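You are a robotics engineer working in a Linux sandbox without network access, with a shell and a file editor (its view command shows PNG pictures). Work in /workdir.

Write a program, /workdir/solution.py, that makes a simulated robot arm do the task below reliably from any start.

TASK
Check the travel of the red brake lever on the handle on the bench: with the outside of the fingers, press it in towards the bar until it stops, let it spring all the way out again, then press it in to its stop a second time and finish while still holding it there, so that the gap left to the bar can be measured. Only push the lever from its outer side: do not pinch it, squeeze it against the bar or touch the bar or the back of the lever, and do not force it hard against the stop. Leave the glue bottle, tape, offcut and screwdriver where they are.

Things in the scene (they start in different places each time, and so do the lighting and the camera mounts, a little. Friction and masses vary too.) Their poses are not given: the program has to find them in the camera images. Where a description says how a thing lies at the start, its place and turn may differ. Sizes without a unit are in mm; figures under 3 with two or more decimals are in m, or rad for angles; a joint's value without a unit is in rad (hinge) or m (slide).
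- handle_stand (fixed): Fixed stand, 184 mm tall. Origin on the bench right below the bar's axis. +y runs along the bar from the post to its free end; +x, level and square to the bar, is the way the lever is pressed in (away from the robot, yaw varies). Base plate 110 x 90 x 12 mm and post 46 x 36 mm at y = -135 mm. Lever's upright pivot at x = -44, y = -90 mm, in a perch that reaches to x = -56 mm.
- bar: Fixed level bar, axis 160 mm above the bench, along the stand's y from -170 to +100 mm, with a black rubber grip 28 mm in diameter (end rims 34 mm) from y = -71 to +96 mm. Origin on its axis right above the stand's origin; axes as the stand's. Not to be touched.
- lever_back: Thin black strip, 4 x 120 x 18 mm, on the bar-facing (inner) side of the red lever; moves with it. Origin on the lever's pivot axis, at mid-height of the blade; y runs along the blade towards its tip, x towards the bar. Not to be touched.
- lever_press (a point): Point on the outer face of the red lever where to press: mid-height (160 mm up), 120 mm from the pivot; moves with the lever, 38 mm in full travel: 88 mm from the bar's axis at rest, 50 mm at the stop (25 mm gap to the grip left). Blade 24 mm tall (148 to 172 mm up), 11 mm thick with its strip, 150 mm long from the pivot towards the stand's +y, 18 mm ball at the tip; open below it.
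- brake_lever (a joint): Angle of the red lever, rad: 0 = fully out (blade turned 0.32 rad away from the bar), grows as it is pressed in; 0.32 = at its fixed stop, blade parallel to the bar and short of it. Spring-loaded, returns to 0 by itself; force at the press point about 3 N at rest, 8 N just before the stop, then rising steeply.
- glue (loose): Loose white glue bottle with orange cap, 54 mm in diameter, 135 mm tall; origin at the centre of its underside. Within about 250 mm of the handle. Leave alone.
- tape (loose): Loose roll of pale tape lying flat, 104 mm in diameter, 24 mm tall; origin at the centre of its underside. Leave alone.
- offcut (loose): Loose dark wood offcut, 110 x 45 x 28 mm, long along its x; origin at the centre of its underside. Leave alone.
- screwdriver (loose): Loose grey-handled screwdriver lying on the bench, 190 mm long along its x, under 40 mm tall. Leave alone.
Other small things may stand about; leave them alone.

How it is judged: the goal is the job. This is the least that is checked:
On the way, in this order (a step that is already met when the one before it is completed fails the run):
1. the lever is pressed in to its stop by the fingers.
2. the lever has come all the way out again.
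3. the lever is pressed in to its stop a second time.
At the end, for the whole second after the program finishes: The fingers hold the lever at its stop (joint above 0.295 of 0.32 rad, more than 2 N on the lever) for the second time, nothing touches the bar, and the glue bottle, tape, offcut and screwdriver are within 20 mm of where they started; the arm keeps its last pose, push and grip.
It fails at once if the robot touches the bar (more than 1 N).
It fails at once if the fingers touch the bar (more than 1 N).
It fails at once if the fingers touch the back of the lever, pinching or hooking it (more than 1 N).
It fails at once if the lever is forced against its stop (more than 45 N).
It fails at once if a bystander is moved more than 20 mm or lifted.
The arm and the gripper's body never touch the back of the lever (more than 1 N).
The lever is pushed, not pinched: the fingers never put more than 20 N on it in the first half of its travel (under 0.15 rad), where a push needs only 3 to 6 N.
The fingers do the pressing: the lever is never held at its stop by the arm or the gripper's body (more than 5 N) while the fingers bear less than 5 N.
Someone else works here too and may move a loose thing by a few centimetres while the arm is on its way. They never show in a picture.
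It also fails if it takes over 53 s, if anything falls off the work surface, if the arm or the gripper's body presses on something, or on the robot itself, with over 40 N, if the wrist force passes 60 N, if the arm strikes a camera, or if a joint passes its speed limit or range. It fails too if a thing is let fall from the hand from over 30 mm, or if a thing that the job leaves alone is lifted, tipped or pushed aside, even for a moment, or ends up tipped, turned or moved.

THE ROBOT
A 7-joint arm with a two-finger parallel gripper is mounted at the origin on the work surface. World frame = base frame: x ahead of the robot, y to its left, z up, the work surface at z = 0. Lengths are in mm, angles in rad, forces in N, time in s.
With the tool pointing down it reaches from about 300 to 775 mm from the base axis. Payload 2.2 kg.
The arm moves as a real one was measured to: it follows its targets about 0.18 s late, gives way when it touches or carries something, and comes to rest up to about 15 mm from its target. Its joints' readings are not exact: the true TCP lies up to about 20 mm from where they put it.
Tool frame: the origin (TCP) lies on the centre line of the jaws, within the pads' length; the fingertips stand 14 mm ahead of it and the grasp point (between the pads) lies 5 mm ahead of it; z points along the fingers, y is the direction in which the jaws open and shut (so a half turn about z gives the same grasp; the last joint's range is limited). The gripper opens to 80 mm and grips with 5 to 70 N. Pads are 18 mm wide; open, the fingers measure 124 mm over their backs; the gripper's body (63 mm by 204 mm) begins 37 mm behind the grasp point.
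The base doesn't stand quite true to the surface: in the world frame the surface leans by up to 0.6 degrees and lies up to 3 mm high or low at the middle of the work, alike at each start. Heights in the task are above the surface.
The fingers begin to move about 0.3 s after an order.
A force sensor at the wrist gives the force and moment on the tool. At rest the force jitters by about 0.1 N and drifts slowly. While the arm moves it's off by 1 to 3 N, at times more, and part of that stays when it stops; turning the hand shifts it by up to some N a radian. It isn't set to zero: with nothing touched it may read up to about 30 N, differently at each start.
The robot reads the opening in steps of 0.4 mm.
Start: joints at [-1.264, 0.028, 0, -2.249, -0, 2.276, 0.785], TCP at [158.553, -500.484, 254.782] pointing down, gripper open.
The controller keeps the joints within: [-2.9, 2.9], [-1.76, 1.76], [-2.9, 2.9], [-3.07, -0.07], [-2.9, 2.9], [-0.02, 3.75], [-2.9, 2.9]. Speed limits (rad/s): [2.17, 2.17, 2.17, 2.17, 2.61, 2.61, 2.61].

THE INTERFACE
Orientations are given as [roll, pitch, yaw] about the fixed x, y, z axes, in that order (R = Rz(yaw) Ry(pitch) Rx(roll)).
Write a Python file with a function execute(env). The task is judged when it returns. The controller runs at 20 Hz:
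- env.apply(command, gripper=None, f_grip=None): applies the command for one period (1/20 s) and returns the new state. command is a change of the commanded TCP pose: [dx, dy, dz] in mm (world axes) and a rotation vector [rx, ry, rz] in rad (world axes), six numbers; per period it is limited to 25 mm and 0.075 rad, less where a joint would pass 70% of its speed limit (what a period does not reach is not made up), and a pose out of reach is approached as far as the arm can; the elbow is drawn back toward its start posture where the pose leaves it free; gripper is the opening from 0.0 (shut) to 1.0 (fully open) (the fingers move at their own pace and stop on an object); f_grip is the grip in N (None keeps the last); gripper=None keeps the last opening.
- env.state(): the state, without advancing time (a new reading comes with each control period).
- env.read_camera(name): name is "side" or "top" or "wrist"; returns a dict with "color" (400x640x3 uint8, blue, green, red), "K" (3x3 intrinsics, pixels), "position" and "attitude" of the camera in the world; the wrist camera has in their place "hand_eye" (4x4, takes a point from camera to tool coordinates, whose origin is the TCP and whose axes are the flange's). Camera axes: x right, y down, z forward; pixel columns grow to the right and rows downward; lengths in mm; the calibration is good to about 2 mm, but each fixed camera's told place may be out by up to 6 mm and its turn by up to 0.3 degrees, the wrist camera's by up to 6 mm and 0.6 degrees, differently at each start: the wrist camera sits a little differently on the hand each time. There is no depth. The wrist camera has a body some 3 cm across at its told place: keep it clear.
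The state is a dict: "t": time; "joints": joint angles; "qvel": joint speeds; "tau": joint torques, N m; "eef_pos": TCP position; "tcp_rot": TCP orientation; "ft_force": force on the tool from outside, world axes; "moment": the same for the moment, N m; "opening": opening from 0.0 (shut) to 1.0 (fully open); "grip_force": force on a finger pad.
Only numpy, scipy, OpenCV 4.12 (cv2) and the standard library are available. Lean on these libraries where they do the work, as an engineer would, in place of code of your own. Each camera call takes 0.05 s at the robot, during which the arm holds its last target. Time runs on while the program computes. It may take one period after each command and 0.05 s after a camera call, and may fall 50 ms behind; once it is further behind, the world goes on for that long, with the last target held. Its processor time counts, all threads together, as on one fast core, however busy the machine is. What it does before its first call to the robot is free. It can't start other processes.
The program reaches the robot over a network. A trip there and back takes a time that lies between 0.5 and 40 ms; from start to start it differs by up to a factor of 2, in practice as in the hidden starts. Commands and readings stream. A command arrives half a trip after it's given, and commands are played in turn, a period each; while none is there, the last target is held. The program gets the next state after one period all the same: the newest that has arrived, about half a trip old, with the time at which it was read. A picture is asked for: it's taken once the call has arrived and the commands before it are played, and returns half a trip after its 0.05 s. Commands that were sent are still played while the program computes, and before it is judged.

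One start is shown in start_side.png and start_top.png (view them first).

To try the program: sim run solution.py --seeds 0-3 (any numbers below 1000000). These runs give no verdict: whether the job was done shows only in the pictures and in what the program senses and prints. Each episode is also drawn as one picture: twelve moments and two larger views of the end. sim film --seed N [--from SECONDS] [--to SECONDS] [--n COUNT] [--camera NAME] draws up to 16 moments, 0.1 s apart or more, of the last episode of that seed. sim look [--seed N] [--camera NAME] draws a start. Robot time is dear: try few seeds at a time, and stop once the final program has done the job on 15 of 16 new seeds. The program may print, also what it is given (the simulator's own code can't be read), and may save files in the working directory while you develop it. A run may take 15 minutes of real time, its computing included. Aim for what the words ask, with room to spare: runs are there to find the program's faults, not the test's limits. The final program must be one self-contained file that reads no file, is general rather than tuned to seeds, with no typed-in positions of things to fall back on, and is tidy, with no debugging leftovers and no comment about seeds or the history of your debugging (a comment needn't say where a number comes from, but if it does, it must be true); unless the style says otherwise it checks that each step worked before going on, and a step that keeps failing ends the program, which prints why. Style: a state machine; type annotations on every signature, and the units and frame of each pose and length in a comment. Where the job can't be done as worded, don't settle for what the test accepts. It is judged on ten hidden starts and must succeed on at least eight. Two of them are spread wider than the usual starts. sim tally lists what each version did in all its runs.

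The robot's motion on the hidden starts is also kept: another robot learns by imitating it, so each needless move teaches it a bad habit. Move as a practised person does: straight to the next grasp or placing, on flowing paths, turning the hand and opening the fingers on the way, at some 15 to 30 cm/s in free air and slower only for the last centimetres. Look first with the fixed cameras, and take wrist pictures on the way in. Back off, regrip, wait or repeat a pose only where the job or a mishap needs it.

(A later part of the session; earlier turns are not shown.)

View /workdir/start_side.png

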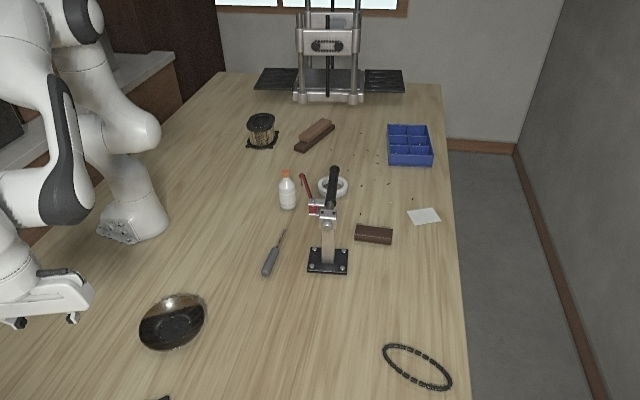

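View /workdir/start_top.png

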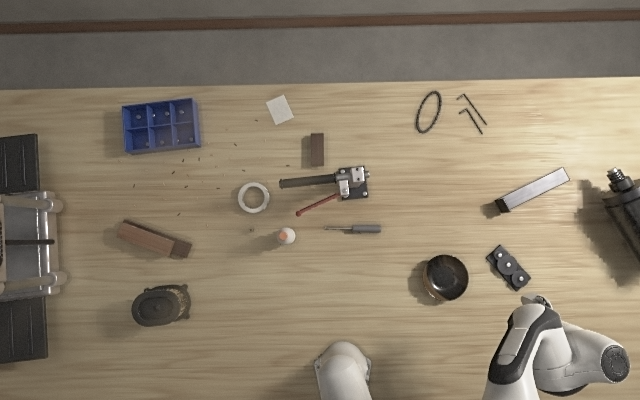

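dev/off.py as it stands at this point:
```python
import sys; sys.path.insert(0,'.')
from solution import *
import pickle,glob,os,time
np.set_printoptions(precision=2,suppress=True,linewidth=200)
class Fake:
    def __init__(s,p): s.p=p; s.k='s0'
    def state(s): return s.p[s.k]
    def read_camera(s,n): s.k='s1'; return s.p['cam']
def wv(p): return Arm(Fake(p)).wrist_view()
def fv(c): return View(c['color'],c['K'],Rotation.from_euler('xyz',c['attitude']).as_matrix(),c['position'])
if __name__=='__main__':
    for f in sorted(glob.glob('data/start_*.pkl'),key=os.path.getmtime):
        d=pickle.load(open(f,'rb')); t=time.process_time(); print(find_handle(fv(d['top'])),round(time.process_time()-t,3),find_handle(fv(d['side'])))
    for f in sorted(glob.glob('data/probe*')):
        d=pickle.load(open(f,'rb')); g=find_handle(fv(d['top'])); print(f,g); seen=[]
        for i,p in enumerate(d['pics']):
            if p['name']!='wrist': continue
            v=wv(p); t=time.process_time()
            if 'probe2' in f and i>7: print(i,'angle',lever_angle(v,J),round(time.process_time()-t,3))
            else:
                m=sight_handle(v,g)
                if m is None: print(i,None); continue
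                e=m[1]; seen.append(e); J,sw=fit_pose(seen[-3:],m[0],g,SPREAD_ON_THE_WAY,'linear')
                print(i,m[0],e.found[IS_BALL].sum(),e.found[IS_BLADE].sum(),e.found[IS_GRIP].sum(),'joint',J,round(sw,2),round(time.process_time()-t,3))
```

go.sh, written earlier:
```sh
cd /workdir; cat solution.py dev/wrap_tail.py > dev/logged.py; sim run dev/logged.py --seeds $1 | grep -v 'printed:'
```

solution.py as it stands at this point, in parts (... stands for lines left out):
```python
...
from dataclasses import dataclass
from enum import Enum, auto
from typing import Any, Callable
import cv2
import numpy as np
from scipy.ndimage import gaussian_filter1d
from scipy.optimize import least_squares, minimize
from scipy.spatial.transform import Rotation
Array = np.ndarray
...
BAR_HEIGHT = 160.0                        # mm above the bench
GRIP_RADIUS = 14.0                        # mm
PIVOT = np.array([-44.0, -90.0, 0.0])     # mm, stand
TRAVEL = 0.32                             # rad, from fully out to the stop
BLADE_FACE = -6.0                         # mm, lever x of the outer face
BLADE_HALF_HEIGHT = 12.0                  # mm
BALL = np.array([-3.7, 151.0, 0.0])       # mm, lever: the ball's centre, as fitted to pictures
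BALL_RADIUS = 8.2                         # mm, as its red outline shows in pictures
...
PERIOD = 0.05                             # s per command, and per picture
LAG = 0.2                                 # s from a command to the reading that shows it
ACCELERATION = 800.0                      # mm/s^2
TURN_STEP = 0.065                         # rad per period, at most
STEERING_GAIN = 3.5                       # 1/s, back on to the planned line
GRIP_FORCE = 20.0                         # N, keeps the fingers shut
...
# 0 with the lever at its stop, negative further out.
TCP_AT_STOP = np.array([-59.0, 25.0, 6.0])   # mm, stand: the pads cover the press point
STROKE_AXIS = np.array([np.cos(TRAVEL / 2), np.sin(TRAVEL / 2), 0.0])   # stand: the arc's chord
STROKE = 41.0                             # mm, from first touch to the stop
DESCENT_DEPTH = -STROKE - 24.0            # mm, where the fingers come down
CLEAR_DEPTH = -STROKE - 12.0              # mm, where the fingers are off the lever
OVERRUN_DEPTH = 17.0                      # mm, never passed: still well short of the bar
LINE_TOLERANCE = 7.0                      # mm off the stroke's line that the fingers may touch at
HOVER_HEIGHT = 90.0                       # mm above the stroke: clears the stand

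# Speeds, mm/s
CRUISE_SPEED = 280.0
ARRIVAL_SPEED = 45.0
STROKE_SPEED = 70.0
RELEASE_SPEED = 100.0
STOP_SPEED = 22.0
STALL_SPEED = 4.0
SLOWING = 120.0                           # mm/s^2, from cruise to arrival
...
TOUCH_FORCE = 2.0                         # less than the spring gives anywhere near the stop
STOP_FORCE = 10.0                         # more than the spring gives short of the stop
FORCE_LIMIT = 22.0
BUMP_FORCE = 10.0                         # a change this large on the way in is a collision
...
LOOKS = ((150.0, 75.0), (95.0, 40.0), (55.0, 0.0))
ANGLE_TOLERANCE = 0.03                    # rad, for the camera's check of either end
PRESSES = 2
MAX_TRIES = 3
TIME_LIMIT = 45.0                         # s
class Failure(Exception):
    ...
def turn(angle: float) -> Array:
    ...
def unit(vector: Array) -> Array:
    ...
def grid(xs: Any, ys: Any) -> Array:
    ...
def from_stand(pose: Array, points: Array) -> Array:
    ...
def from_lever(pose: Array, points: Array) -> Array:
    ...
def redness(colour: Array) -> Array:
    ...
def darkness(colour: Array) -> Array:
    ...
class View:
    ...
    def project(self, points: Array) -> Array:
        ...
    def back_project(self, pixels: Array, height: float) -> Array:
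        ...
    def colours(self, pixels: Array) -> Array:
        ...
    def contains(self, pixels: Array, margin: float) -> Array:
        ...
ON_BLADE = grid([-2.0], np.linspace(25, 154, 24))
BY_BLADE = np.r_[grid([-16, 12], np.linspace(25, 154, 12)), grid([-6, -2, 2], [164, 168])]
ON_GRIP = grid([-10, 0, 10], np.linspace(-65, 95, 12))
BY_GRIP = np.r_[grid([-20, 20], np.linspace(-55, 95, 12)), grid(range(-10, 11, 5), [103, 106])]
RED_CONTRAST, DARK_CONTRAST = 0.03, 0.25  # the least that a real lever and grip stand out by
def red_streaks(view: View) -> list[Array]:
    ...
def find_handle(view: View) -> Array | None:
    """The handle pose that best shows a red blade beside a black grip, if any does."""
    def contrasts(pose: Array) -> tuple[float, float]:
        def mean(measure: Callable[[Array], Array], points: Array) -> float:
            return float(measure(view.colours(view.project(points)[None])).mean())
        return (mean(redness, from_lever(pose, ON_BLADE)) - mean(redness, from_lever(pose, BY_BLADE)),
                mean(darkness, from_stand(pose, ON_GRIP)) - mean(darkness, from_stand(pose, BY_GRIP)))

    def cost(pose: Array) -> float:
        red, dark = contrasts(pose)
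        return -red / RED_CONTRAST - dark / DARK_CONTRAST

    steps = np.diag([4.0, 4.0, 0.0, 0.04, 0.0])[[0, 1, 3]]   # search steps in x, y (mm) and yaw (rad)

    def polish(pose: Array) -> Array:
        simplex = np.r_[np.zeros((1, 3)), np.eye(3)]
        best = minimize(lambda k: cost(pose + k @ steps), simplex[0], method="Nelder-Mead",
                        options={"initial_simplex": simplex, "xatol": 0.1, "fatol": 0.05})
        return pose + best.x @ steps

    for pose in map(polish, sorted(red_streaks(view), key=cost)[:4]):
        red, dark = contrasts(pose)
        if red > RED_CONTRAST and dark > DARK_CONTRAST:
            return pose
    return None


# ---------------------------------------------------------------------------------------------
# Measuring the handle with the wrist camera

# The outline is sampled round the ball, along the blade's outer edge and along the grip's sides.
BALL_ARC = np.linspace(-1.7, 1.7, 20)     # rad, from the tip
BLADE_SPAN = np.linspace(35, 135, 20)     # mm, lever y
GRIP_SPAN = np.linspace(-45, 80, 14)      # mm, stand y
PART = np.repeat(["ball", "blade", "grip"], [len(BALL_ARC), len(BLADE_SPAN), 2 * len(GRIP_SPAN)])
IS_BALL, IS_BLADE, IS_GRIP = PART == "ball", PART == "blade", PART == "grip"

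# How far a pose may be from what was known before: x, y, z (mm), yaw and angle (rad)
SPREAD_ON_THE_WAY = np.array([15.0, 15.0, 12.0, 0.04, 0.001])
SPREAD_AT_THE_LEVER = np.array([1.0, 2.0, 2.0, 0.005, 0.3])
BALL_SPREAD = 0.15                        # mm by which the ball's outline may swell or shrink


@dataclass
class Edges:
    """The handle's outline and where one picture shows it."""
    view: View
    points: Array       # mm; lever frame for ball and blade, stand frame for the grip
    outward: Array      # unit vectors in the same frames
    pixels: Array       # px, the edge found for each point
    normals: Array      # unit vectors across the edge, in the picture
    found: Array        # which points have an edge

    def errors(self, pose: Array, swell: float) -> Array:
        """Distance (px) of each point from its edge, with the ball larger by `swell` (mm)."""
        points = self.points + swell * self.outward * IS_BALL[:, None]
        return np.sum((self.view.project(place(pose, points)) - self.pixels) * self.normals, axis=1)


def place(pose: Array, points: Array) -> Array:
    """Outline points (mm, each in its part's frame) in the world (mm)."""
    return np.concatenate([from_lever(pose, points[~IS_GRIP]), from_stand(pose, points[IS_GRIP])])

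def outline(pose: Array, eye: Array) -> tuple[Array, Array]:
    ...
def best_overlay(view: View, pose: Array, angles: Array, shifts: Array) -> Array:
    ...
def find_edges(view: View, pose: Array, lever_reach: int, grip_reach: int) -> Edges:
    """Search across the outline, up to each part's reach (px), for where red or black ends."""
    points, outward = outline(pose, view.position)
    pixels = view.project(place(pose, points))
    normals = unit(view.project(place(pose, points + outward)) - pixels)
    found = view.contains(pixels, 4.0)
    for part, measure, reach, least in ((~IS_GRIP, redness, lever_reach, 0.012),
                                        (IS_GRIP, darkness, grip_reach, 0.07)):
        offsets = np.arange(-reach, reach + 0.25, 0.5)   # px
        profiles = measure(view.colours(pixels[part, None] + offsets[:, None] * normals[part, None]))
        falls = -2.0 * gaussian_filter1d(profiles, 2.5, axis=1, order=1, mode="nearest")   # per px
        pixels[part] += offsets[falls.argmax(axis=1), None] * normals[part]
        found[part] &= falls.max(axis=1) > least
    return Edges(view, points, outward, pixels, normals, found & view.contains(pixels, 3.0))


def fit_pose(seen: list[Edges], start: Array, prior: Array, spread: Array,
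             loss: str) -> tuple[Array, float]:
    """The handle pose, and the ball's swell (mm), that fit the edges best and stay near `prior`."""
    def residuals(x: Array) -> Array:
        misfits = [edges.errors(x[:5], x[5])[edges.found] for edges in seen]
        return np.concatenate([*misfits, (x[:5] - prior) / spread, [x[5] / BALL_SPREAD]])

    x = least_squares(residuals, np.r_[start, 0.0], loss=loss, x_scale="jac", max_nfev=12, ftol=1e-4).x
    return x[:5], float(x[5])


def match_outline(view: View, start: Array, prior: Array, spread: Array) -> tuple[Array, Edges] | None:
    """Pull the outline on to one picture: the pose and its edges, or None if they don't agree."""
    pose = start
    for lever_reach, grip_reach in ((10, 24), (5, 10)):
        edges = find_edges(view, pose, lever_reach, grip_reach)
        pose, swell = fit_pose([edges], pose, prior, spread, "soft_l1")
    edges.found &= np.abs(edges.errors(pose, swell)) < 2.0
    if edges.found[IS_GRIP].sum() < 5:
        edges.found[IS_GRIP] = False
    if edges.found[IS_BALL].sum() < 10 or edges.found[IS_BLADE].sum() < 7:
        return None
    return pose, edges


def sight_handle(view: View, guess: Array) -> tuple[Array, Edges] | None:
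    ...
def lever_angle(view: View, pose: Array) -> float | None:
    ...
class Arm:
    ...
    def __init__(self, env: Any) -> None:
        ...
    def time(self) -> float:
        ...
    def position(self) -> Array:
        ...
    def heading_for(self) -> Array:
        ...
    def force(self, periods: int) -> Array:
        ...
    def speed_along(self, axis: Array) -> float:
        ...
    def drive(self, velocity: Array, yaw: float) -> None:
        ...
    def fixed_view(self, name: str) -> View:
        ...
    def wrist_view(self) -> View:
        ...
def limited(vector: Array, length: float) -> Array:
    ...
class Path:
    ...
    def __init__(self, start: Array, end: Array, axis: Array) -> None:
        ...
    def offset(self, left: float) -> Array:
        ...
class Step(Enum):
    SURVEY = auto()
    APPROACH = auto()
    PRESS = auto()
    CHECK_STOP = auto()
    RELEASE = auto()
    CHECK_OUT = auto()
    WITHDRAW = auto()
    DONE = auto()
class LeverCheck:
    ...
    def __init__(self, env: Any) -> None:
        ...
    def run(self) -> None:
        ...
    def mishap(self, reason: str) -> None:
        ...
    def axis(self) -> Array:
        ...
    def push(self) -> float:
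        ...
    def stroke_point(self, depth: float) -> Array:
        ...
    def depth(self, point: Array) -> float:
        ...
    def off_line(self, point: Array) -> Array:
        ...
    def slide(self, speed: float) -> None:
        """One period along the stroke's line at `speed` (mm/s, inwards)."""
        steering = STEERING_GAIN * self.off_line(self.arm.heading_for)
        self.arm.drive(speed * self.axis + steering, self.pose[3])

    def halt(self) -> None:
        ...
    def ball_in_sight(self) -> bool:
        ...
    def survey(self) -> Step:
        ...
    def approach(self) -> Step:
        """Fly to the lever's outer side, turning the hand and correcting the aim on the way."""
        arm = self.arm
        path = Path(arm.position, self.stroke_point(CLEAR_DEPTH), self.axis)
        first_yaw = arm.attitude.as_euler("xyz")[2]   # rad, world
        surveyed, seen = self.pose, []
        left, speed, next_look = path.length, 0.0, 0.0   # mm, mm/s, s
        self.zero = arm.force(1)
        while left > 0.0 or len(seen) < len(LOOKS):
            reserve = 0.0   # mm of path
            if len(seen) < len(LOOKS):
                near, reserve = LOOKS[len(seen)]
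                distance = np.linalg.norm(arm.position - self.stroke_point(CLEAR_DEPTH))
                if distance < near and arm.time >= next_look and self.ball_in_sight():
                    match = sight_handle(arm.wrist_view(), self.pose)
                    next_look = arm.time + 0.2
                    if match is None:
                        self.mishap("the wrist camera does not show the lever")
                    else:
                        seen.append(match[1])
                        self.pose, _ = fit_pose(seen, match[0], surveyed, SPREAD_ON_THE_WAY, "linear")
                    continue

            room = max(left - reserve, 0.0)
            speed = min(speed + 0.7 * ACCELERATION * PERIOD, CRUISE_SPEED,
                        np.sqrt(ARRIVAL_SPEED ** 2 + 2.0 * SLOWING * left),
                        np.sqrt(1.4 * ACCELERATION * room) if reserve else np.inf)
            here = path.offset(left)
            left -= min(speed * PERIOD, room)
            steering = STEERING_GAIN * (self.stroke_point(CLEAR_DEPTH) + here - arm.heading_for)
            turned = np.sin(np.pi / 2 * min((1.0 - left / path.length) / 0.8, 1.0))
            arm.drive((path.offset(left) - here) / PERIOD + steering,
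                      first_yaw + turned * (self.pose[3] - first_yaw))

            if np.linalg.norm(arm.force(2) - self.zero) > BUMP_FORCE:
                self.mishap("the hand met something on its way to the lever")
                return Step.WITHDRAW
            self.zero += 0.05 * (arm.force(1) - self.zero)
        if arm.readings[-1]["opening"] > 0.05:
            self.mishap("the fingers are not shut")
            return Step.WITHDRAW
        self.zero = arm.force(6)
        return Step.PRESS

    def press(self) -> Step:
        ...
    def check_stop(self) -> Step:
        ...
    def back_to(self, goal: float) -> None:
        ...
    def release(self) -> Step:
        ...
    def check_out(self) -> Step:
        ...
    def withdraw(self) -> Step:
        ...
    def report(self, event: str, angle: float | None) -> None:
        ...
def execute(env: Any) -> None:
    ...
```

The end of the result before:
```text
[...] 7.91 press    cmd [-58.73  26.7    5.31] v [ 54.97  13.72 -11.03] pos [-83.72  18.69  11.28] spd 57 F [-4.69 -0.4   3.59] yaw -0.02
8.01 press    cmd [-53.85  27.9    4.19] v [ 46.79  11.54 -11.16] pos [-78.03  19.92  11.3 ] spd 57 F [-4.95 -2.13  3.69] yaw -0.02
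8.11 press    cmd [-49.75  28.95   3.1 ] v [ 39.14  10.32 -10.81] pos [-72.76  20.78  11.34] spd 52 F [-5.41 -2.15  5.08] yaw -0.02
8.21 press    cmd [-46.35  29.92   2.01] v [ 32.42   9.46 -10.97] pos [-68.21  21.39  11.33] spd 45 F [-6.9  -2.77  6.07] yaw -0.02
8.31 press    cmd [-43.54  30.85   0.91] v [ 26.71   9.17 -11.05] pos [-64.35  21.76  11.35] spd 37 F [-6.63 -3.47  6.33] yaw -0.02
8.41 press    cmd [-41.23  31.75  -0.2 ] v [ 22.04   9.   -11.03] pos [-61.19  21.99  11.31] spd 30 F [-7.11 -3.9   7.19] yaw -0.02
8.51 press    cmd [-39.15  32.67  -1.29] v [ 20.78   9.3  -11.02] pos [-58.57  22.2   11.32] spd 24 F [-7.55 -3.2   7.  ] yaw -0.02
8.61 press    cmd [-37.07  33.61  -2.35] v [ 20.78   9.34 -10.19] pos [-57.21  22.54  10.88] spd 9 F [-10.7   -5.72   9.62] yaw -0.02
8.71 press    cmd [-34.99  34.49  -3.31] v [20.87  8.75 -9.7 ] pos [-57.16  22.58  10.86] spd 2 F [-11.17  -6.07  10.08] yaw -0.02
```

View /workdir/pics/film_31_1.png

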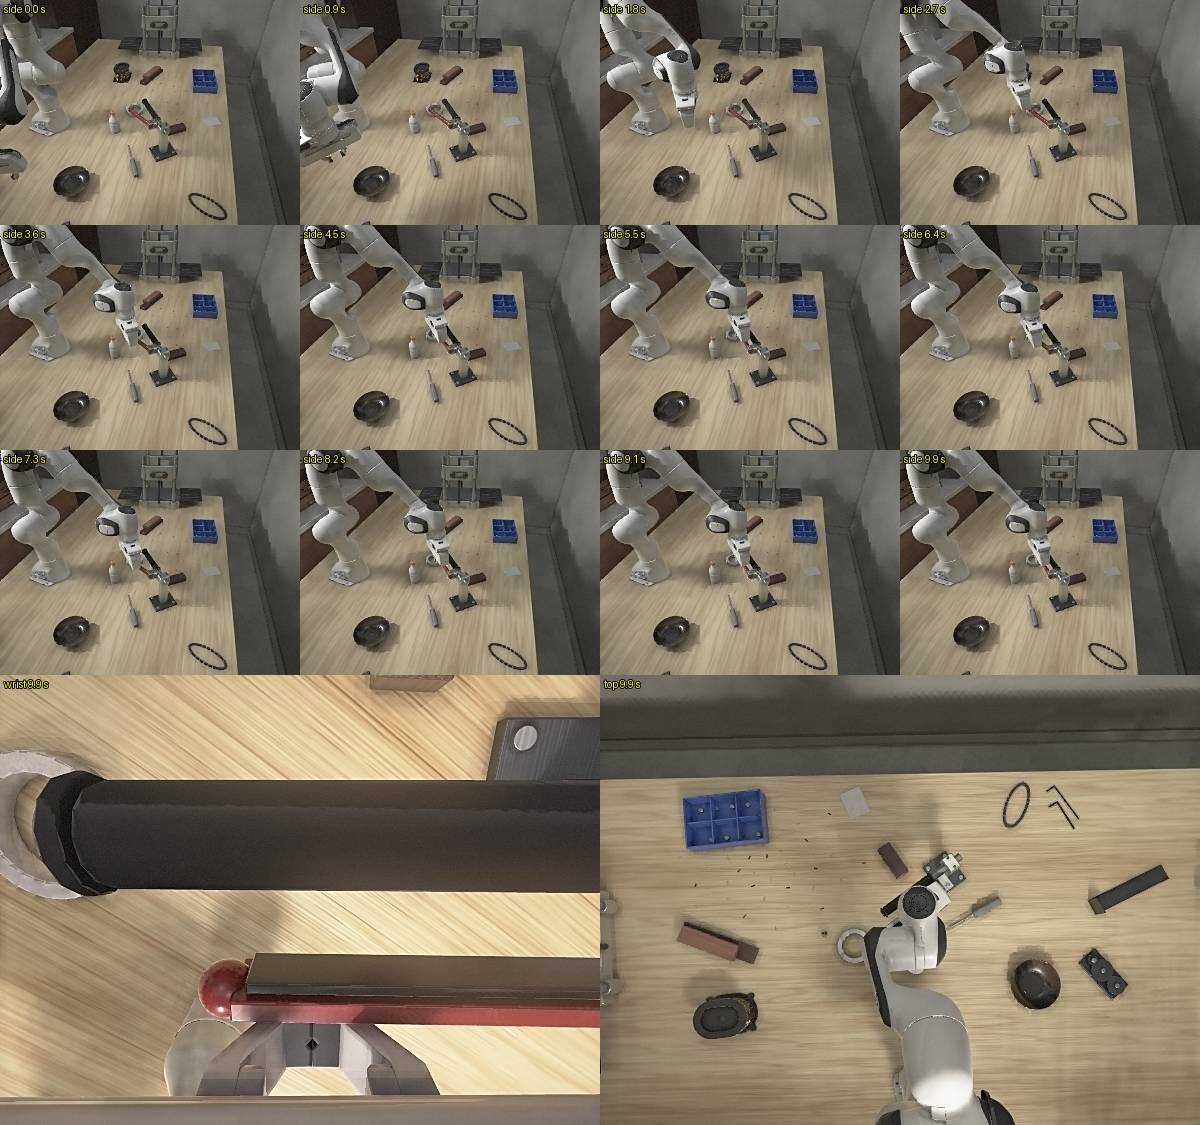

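```bash
cd /workdir; cat > dev/pics.py <<'E'
import sys; sys.path.insert(0,'dev')
from off import *
import solution as S
rows=[]
for tag in sys.argv[1:]:
    d=pickle.load(open(f'data/run_{tag}.pkl','rb')); P=d['pose']; R=turn(P[3]); ims=[]; print(tag,P)
    for i,p in enumerate(d['pics'][1:7]):
        v=wv(p); m=v.img.copy() if 0 else v.image.copy()
        if i<3: r=sight_handle(v,p['pose'])
        else:
            keep=[]; o=S.match_outline; S.match_outline=lambda *a:(keep.append(o(*a)),keep[-1])[1]; S.lever_angle(v,P); S.match_outline=o; r=keep[-1]
        if r:
            e=r[1]; print(' ',i,(r[0][:3]-P[:3])@R,'%.3f %.3f'%(r[0][3]-P[3],r[0][4]),e.found[IS_BALL].sum(),e.found[IS_BLADE].sum(),e.found[IS_GRIP].sum())
            for u,f in zip(e.pixels,e.found): cv2.circle(m,tuple(np.round(u).astype(int).tolist()),2,(0,255,0) if f else (255,0,0),-1)
        else: print(' ',i,None)
        ims.append(m)
    ims+= [0*m]*(6-len(ims))
    rows+=[np.hstack(ims[:3]),np.hstack(ims[3:])]
cv2.imwrite('pics/t.png',np.vstack(rows))
E
python3 dev/pics.py fe9f51 734bb7
```

View /workdir/pics/t.png

```text
fe9f51 [546.47  26.83 164.44   0.62  -0.  ]
  0 [  1.67   5.49 -18.18] 0.026 -0.000 20 19 0
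  1 [-1.58  1.16 -9.55] -0.001 -0.000 20 20 0
  2 [-0.62  0.66 -1.98] 0.001 -0.000 20 20 0
  3 [ 1.75 -0.34  2.23] -0.001 0.313 20 16 26
  4 [ 1.02  1.52 -4.91] -0.060 -0.069 18 20 0
  5 [ 1.96 -0.44  2.37] -0.000 0.311 20 16 26
734bb7 [ 659.56 -109.91  169.74   -0.06    0.  ]
  0 [  4.34  24.84 -44.54] 0.053 -0.000 19 16 0
  1 [ -4.33   3.15 -18.2 ] -0.010 0.000 20 20 0
  2 [ 0.09 -0.41 -0.23] -0.006 0.000 20 20 0
  3 [-1.39  0.02 -1.66] -0.003 0.328 19 17 28
  4 [-1.75  0.38 -1.08] -0.000 0.013 20 20 14
  5 [-1.37  0.21 -1.64] -0.002 0.328 20 18 27
```

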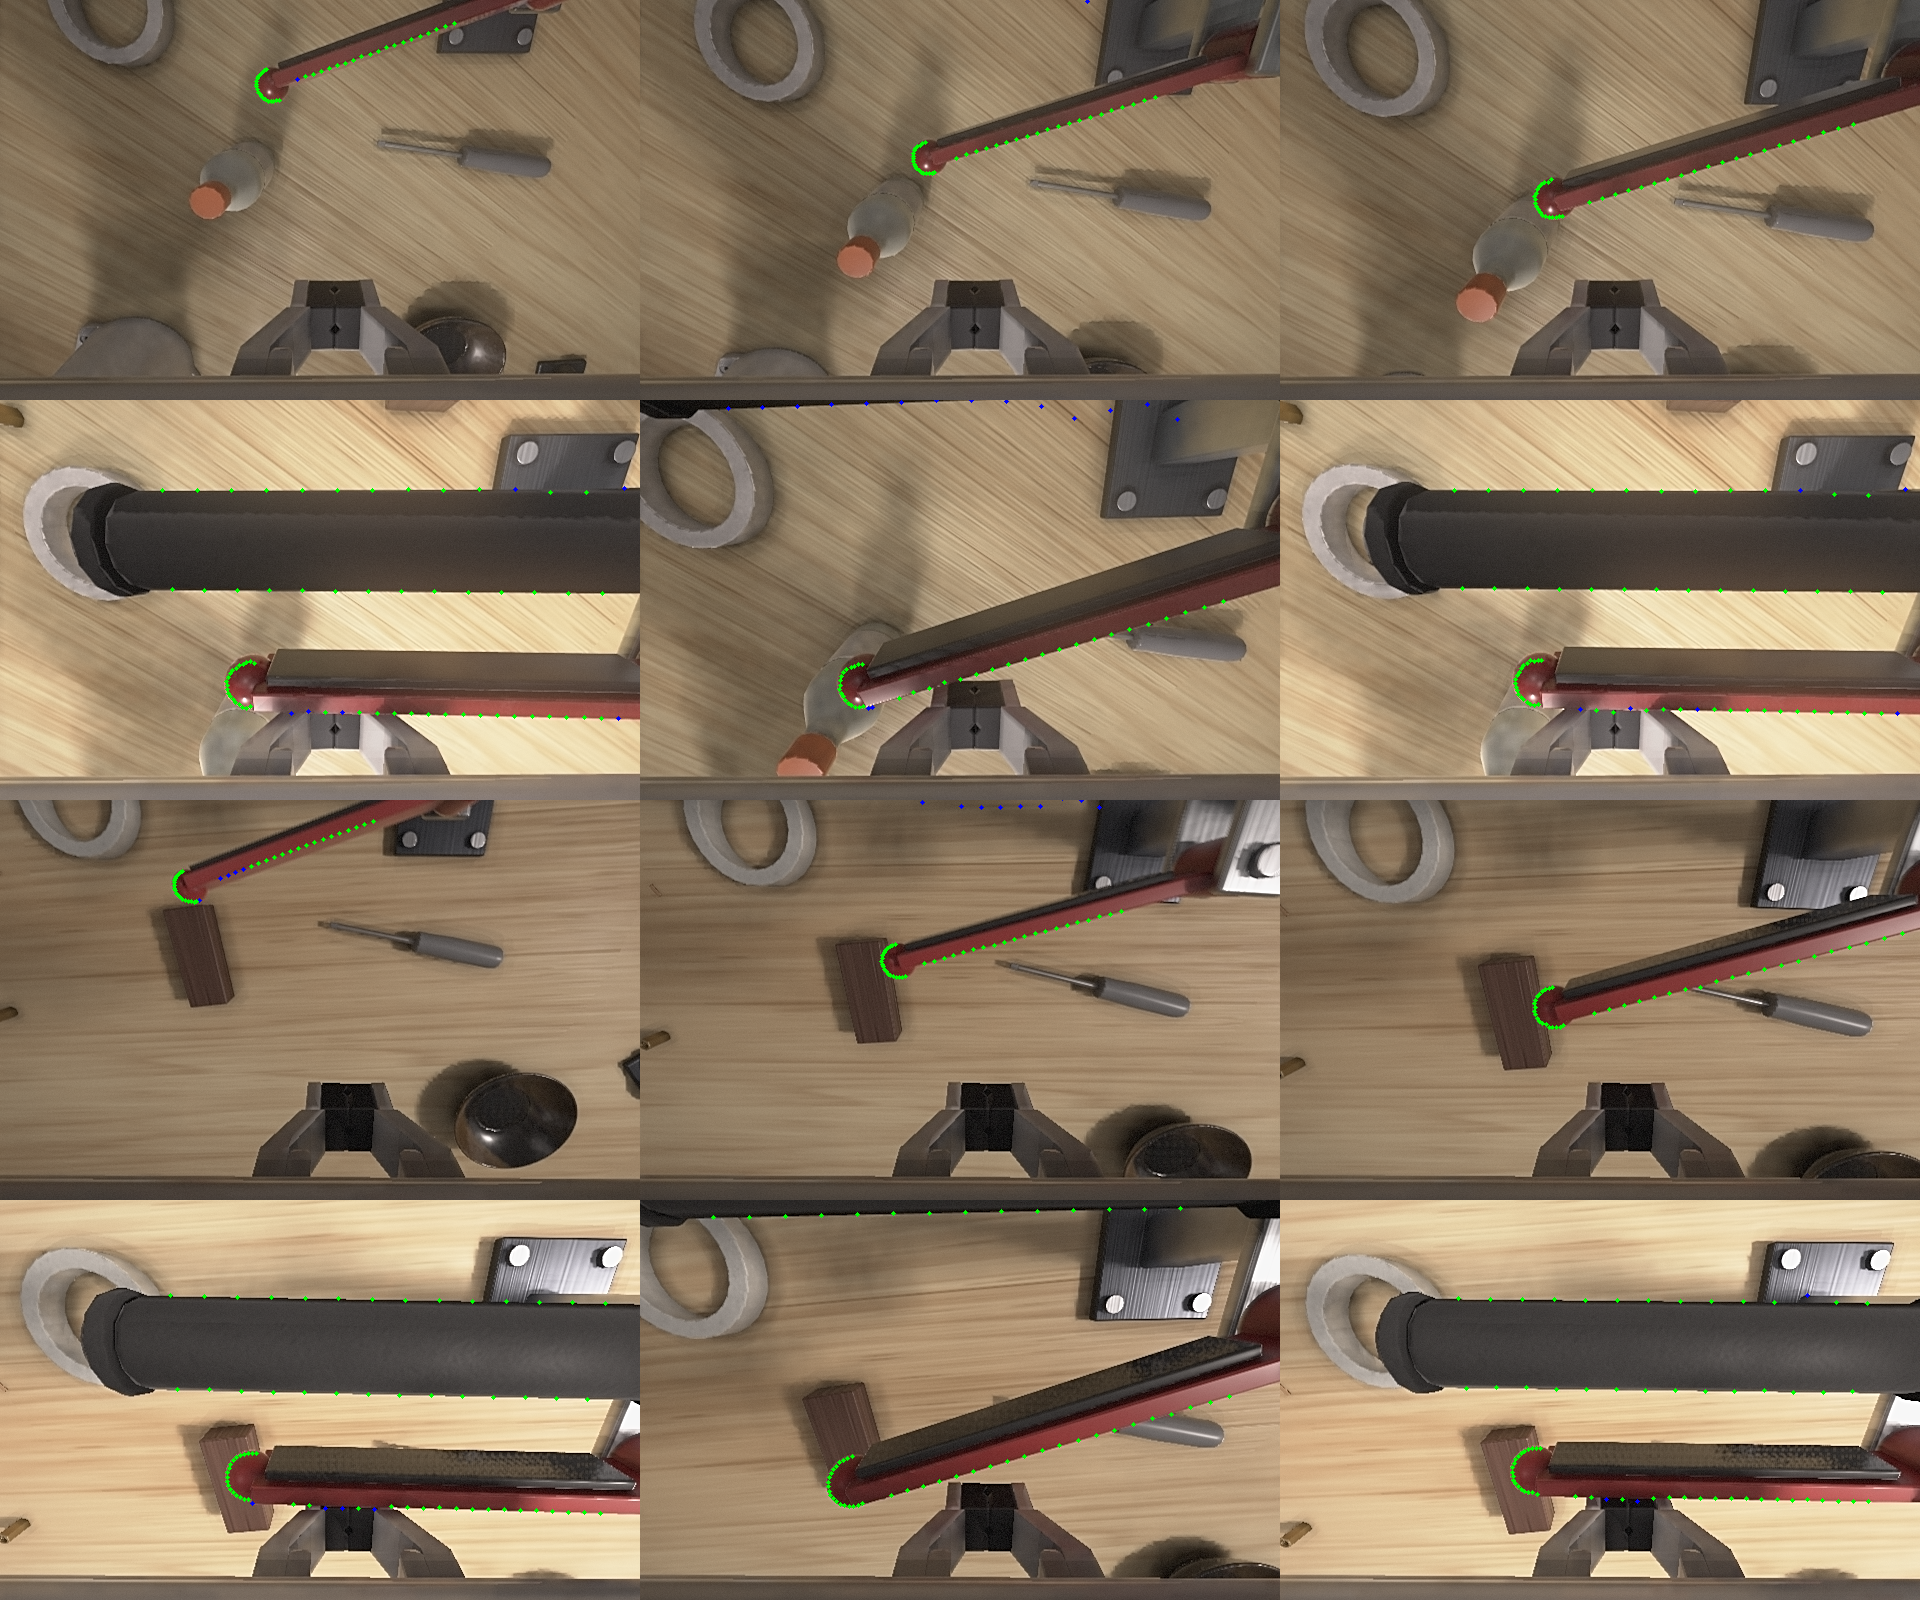

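```bash
cd /workdir; python3 - <<'E'
s=open('solution.py').read()
def rep(a,b):
    global s
    assert s.count(a)==1,a
    s=s.replace(a,b)
rep('''PART = np.repeat(["ball", "blade", "grip"], [len(BALL_ARC), len(BLADE_SPAN), 2 * len(GRIP_SPAN)])
IS_BALL, IS_BLADE, IS_GRIP = PART == "ball", PART == "blade", PART == "grip"
''','''PART = np.repeat([0, 1, 2], [len(BALL_ARC), len(BLADE_SPAN), 2 * len(GRIP_SPAN)])
IS_BALL, IS_BLADE, IS_GRIP = PART == 0, PART == 1, PART == 2
# Blur and shading shift a part's whole edge in or out by about this much (px), picture by picture.
EDGE_BIAS = np.array([1.5, 2.5, 1.0])
''')
rep('''BALL_SPREAD = 0.15                        # mm by which the ball's outline may swell or shrink
''','')
rep('''    def errors(self, pose: Array, swell: float) -> Array:
        """Distance (px) of each point from its edge, with the ball larger by `swell` (mm)."""
        points = self.points + swell * self.outward * IS_BALL[:, None]
        return np.sum((self.view.project(place(pose, points)) - self.pixels) * self.normals, axis=1)
''','''    def errors(self, pose: Array, bias: Array) -> Array:
        """Distance (px) of each point from its edge, less its part's `bias` (px)."""
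        misses = self.view.project(place(pose, self.points)) - self.pixels
        return np.sum(misses * self.normals, axis=1) - bias[PART]
''')
rep('''    outward: Array      # unit vectors in the same frames
''','')
rep("Edges(view, points, outward, pixels","Edges(view, points, pixels")
a=s.index('def fit_pose'); b=s.index('def match_outline')
s=s[:a]+'''def fit_pose(seen: list[Edges], start: Array, prior: Array, spread: Array) -> tuple[Array, Array]:
    """The handle pose near `prior` that fits the edges best, and each picture's edge biases (px)."""
    def residuals(x: Array) -> Array:
        pose, biases = x[:5], x[5:].reshape(-1, 3)
        errors = np.concatenate([edges.errors(pose, bias)[edges.found] for edges, bias in zip(seen, biases)])
        softened = errors / (1.0 + (errors / 2.0) ** 2) ** 0.25   # stray edges count for less
        return np.r_[softened, (pose - prior) / spread, (biases / EDGE_BIAS).ravel()]

    x = np.r_[start, np.zeros(3 * len(seen))]
    x = least_squares(residuals, x, method="lm", x_scale="jac", ftol=1e-3, max_nfev=150).x
    return x[:5], x[5:].reshape(-1, 3)


'''+s[b:]
rep('''        pose, swell = fit_pose([edges], pose, prior, spread, "soft_l1")
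    edges.found &= np.abs(edges.errors(pose, swell)) < 2.0''','''        pose, biases = fit_pose([edges], pose, prior, spread)
    edges.found &= np.abs(edges.errors(pose, biases[0])) < 2.0''')
rep('surveyed, SPREAD_ON_THE_WAY, "linear")','surveyed, SPREAD_ON_THE_WAY)')
rep('''        """One period along the stroke's line at `speed` (mm/s, inwards)."""
        steering = STEERING_GAIN * self.off_line(self.arm.heading_for)
''','''        """One period along the stroke at `speed` (mm/s, inwards).

        Small strays from the line are left alone: the pads grip the blade, so steering against
        them would only build up a sideways force.
        """
        stray = self.off_line(self.arm.heading_for)
        steering = STEERING_GAIN * (stray - limited(stray, LINE_SLACK))
''')
rep('''LINE_TOLERANCE = 7.0                      # mm off the stroke's line that the fingers may touch at
''','''LINE_SLACK = 6.0                          # mm off the stroke's line that goes uncorrected
LINE_TOLERANCE = 9.0                      # mm off the stroke's line that the fingers may touch at
''')
open('solution.py','w').write(s)
E
cat > dev/replay.py <<'E'
import sys; sys.path.insert(0,'dev')
from off import *
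import solution as S
tags=sys.argv[1:] or [f[9:15] for f in sorted(glob.glob('data/run_*'),key=os.path.getmtime)]
for tag in tags:
    d=pickle.load(open(f'data/run_{tag}.pkl','rb')); g=g0=find_handle(fv(d['pics'][0]['cam'])); seen=[]; out=[]
    if len(d['pics'])!=7: print(tag,'pics',len(d['pics'])); continue
    ref=match_outline(wv(d['pics'][4]),np.r_[d['pose'][:4],.32],np.r_[d['pose'][:4],.32],np.array([15,15,12,.04,.001]))
    ref=ref[0] if ref else d['pose']; R=turn(ref[3]); T=0
    for p in d['pics'][1:4]:
        t=time.process_time(); m=sight_handle(wv(p),g)
        if m is None: out.append('None'); continue
        seen.append(m[1]); g,b=fit_pose(seen,m[0],g0,SPREAD_ON_THE_WAY); T=max(T,time.process_time()-t)
        out.append('%5.1f %5.1f %5.1f g%-2d'%(*((g[:3]-ref[:3])@R),m[1].found[IS_GRIP].sum()))
    an=[lever_angle(wv(p),g) for p in d['pics'][4:]]
    print(tag,'top %5.1f %5.1f %5.1f |'%tuple((g0[:3]-ref[:3])@R),' | '.join(out),'dyaw %.3f'%(g[3]-ref[3]),['%.3f'%a if a is not None else a for a in an],b[:,:2].ravel().round(1),'%.3f'%T)
E
python3 dev/replay.py; python3 -c "import scipy;print(scipy.__version__)"
```

```text
fe9f51 top   1.3  15.9  -7.5 |  -1.5   2.4 -11.4 g0  |  -2.6   0.4  -7.7 g0  |  -2.9   0.1  -6.0 g0  dyaw -0.005 ['0.294', '-0.011', '0.301'] [-0.   4.7  0.4  0.9 -0.8 -0.1] 0.028
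5be10f top  -2.5  10.6  -8.6 |  -0.5  10.7 -11.0 g0  |   0.1   3.4  -2.8 g0  |   0.4   1.5  -0.3 g0  dyaw -0.004 ['0.311', '-0.006', '0.313'] [-0.9  3.8 -0.4  0.   0.1 -0.9] 0.028
734bb7 top   4.7  11.5  -6.3 |   3.1   6.7  -6.5 g0  |   0.8   0.8  -2.0 g0  |   0.0  -0.3  -1.5 g0  dyaw -0.005 ['0.324', '0.025', '0.325'] [ 0.3  6.8  0.2  0.4 -0.6 -1.7] 0.035
1.16.1
```

```bash
cd /workdir; sed -i 's/^LOOKS = .*/LOOKS = ((150.0, 75.0), (85.0, 35.0), (38.0, 0.0))/; s/^EDGE_BIAS = .*/EDGE_BIAS = np.array([0.7, 2.5, 1.0])/; s/^SPREAD_AT_THE_LEVER = .*/SPREAD_AT_THE_LEVER = np.array([3.0, 3.0, 4.0, 0.01, 0.3])/' solution.py; python3 dev/replay.py; rm data/run_*; bash dev/go.sh 8-13 | grep -v drawn; python3 dev/replay.py
```

```text
fe9f51 top   1.2  16.5  -7.9 |  -1.9   2.6  -9.6 g0  |  -2.5   1.3  -8.4 g0  |  -2.8   1.0  -6.3 g0  dyaw -0.003 ['0.295', '-0.038', '0.299'] [ 0.1  4.5  0.4  0.8 -0.5 -0.3] 0.024
5be10f top  -2.5  10.5  -8.7 |  -0.0   6.0  -4.7 g0  |   0.4   3.4  -2.5 g0  |   0.6   1.6  -0.3 g0  dyaw -0.002 ['0.314', '-0.002', '0.314'] [-0.8  3.4 -0.3 -0.1  0.2 -1.2] 0.024
734bb7 top   4.7  11.5  -6.4 |   2.3   3.1  -0.3 g0  |   0.6   0.3  -2.0 g0  |  -0.0  -0.5  -1.5 g0  dyaw -0.006 ['0.327', '0.029', '0.326'] [ 0.2  1.8  0.2  0.5 -0.6 -1.3] 0.022
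seed 8: ran (9.82 s)
  peaks (forces smoothed over 0.04 s; joint_speed as a share of its limit): {'wrist_N': 13.61, 'joint_speed': 0.27}
    5.4 s: press 1 is at the stop with 12.1 N; seen at 0.309 rad
    6.6 s: the lever is out again; seen at 0.008 rad
    8.5 s: press 2 is at the stop with 12.0 N; seen at 0.317 rad
    5faf8d pose [540.54, -11.82, 165.62, -0.21, -0.0] cpu [0.021 0.022 0.026 0.03 ]
seed 9: ran (10.16 s)
  peaks (forces smoothed over 0.04 s; joint_speed as a share of its limit): {'wrist_N': 13.63, 'joint_speed': 0.29}
    5.4 s: press 1 is at the stop with 10.9 N; seen at 0.322 rad
    6.9 s: the lever is out again; seen at 0.005 rad
    8.8 s: press 2 is at the stop with 10.9 N; seen at 0.319 rad
    2b41c6 pose [685.08, -55.38, 169.1, 0.6, -0.0] cpu [0.017 0.022 0.024 0.028]
seed 10: ran (9.82 s)
  peaks (forces smoothed over 0.04 s; joint_speed as a share of its limit): {'wrist_N': 12.94, 'joint_speed': 0.22}
    5.4 s: press 1 is at the stop with 11.7 N; seen at 0.312 rad
    6.7 s: the lever is out again; seen at -0.007 rad
    8.5 s: press 2 is at the stop with 11.7 N; seen at 0.310 rad
    b3a299 pose [587.06, -69.5, 162.75, -0.38, -0.0] cpu [0.015 0.02  0.021 0.027]
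seed 11: ran (10.39 s)
  peaks (forces smoothed over 0.04 s; joint_speed as a share of its limit): {'wrist_N': 13.23, 'joint_speed': 0.28}
    5.8 s: press 1 is at the stop with 11.3 N; seen at 0.315 rad
    7.1 s: the lever is out again; seen at -0.007 rad
    9.1 s: press 2 is at the stop with 11.9 N; seen at 0.328 rad
    3e3220 pose [536.89, 0.61, 164.71, -0.56, -0.0] cpu [0.018 0.022 0.022 0.024]
seed 12: ran (9.97 s)
  peaks (forces smoothed over 0.04 s; joint_speed as a share of its limit): {'wrist_N': 14.21, 'joint_speed': 0.2}
    5.5 s: press 1 is at the stop with 12.9 N; seen at 0.324 rad
    6.8 s: the lever is out again; seen at 0.005 rad
    8.7 s: press 2 is at the stop with 12.3 N; seen at 0.329 rad
    060fa5 pose [686.82, -2.13, 170.13, -0.1, 0.0] cpu [0.017 0.019 0.019 0.021]
seed 13: ran (10.32 s)
  peaks (forces smoothed over 0.04 s; joint_speed as a share of its limit): {'wrist_N': 14.26, 'joint_speed': 0.24}
    5.8 s: press 1 is at the stop with 11.6 N; seen at 0.331 rad
    7.1 s: the lever is out again; seen at 0.008 rad
    9.0 s: press 2 is at the stop with 12.0 N; seen at 0.319 rad
    4e0c7c pose [663.25, 140.77, 170.06, 0.28, 0.0] cpu [0.016 0.017 0.02  0.023]
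6 run
b3a299 top  -5.3  -0.5  -3.1 |   0.2   5.1  -3.8 g0  |   0.5   3.6  -3.1 g0  |   0.3   1.4  -0.4 g0  dyaw -0.003 ['0.312', '-0.007', '0.310'] [-0.3  5.1 -0.2  0.5  0.1 -1.5] 0.026
5faf8d top  -5.4  -1.8  -7.0 |   0.4   3.4  -3.8 g0  |   0.3   1.2  -2.1 g0  |   0.2   0.9  -1.4 g0  dyaw 0.003 ['0.309', '0.008', '0.317'] [-0.  -0.2  0.1 -0.8 -0.6 -1.4] 0.025
2b41c6 top   6.4   8.2  -8.3 |   1.2   2.9  -7.7 g0  |  -0.7  -1.4   2.3 g0  |  -0.5  -0.9   0.8 g0  dyaw -0.002 ['0.322', '0.005', '0.319'] [ 0.2  5.1 -0.1 -1.   0.1  1.3] 0.027
3e3220 top  -9.3  -1.1  -4.3 |   0.1   2.9   0.8 g14 |   0.9   2.6  -0.2 g14 |   0.9   1.4   0.4 g0  dyaw 0.000 ['0.315', '-0.007', '0.328'] [-0.3  0.8  0.1  0.6  0.6 -0.8] 0.025
060fa5 top -10.2  10.3 -10.7 |   0.1   0.8  -0.2 g0  |   0.6   1.2  -0.4 g0  |   0.3   0.7  -0.6 g0  dyaw 0.003 ['0.324', '0.005', '0.329'] [-0.7 -0.5 -0.  -0.4 -0.3 -1.3] 0.022
4e0c7c top  -1.0  12.7  -9.5 |   0.9   0.5  -2.5 g0  |   0.9  -0.4  -0.4 g0  |   0.7  -0.7   0.5 g0  dyaw -0.001 ['0.331', '0.008', '0.319'] [-0.2 -0.1  0.  -0.2 -0.5 -0.9] 0.021
```

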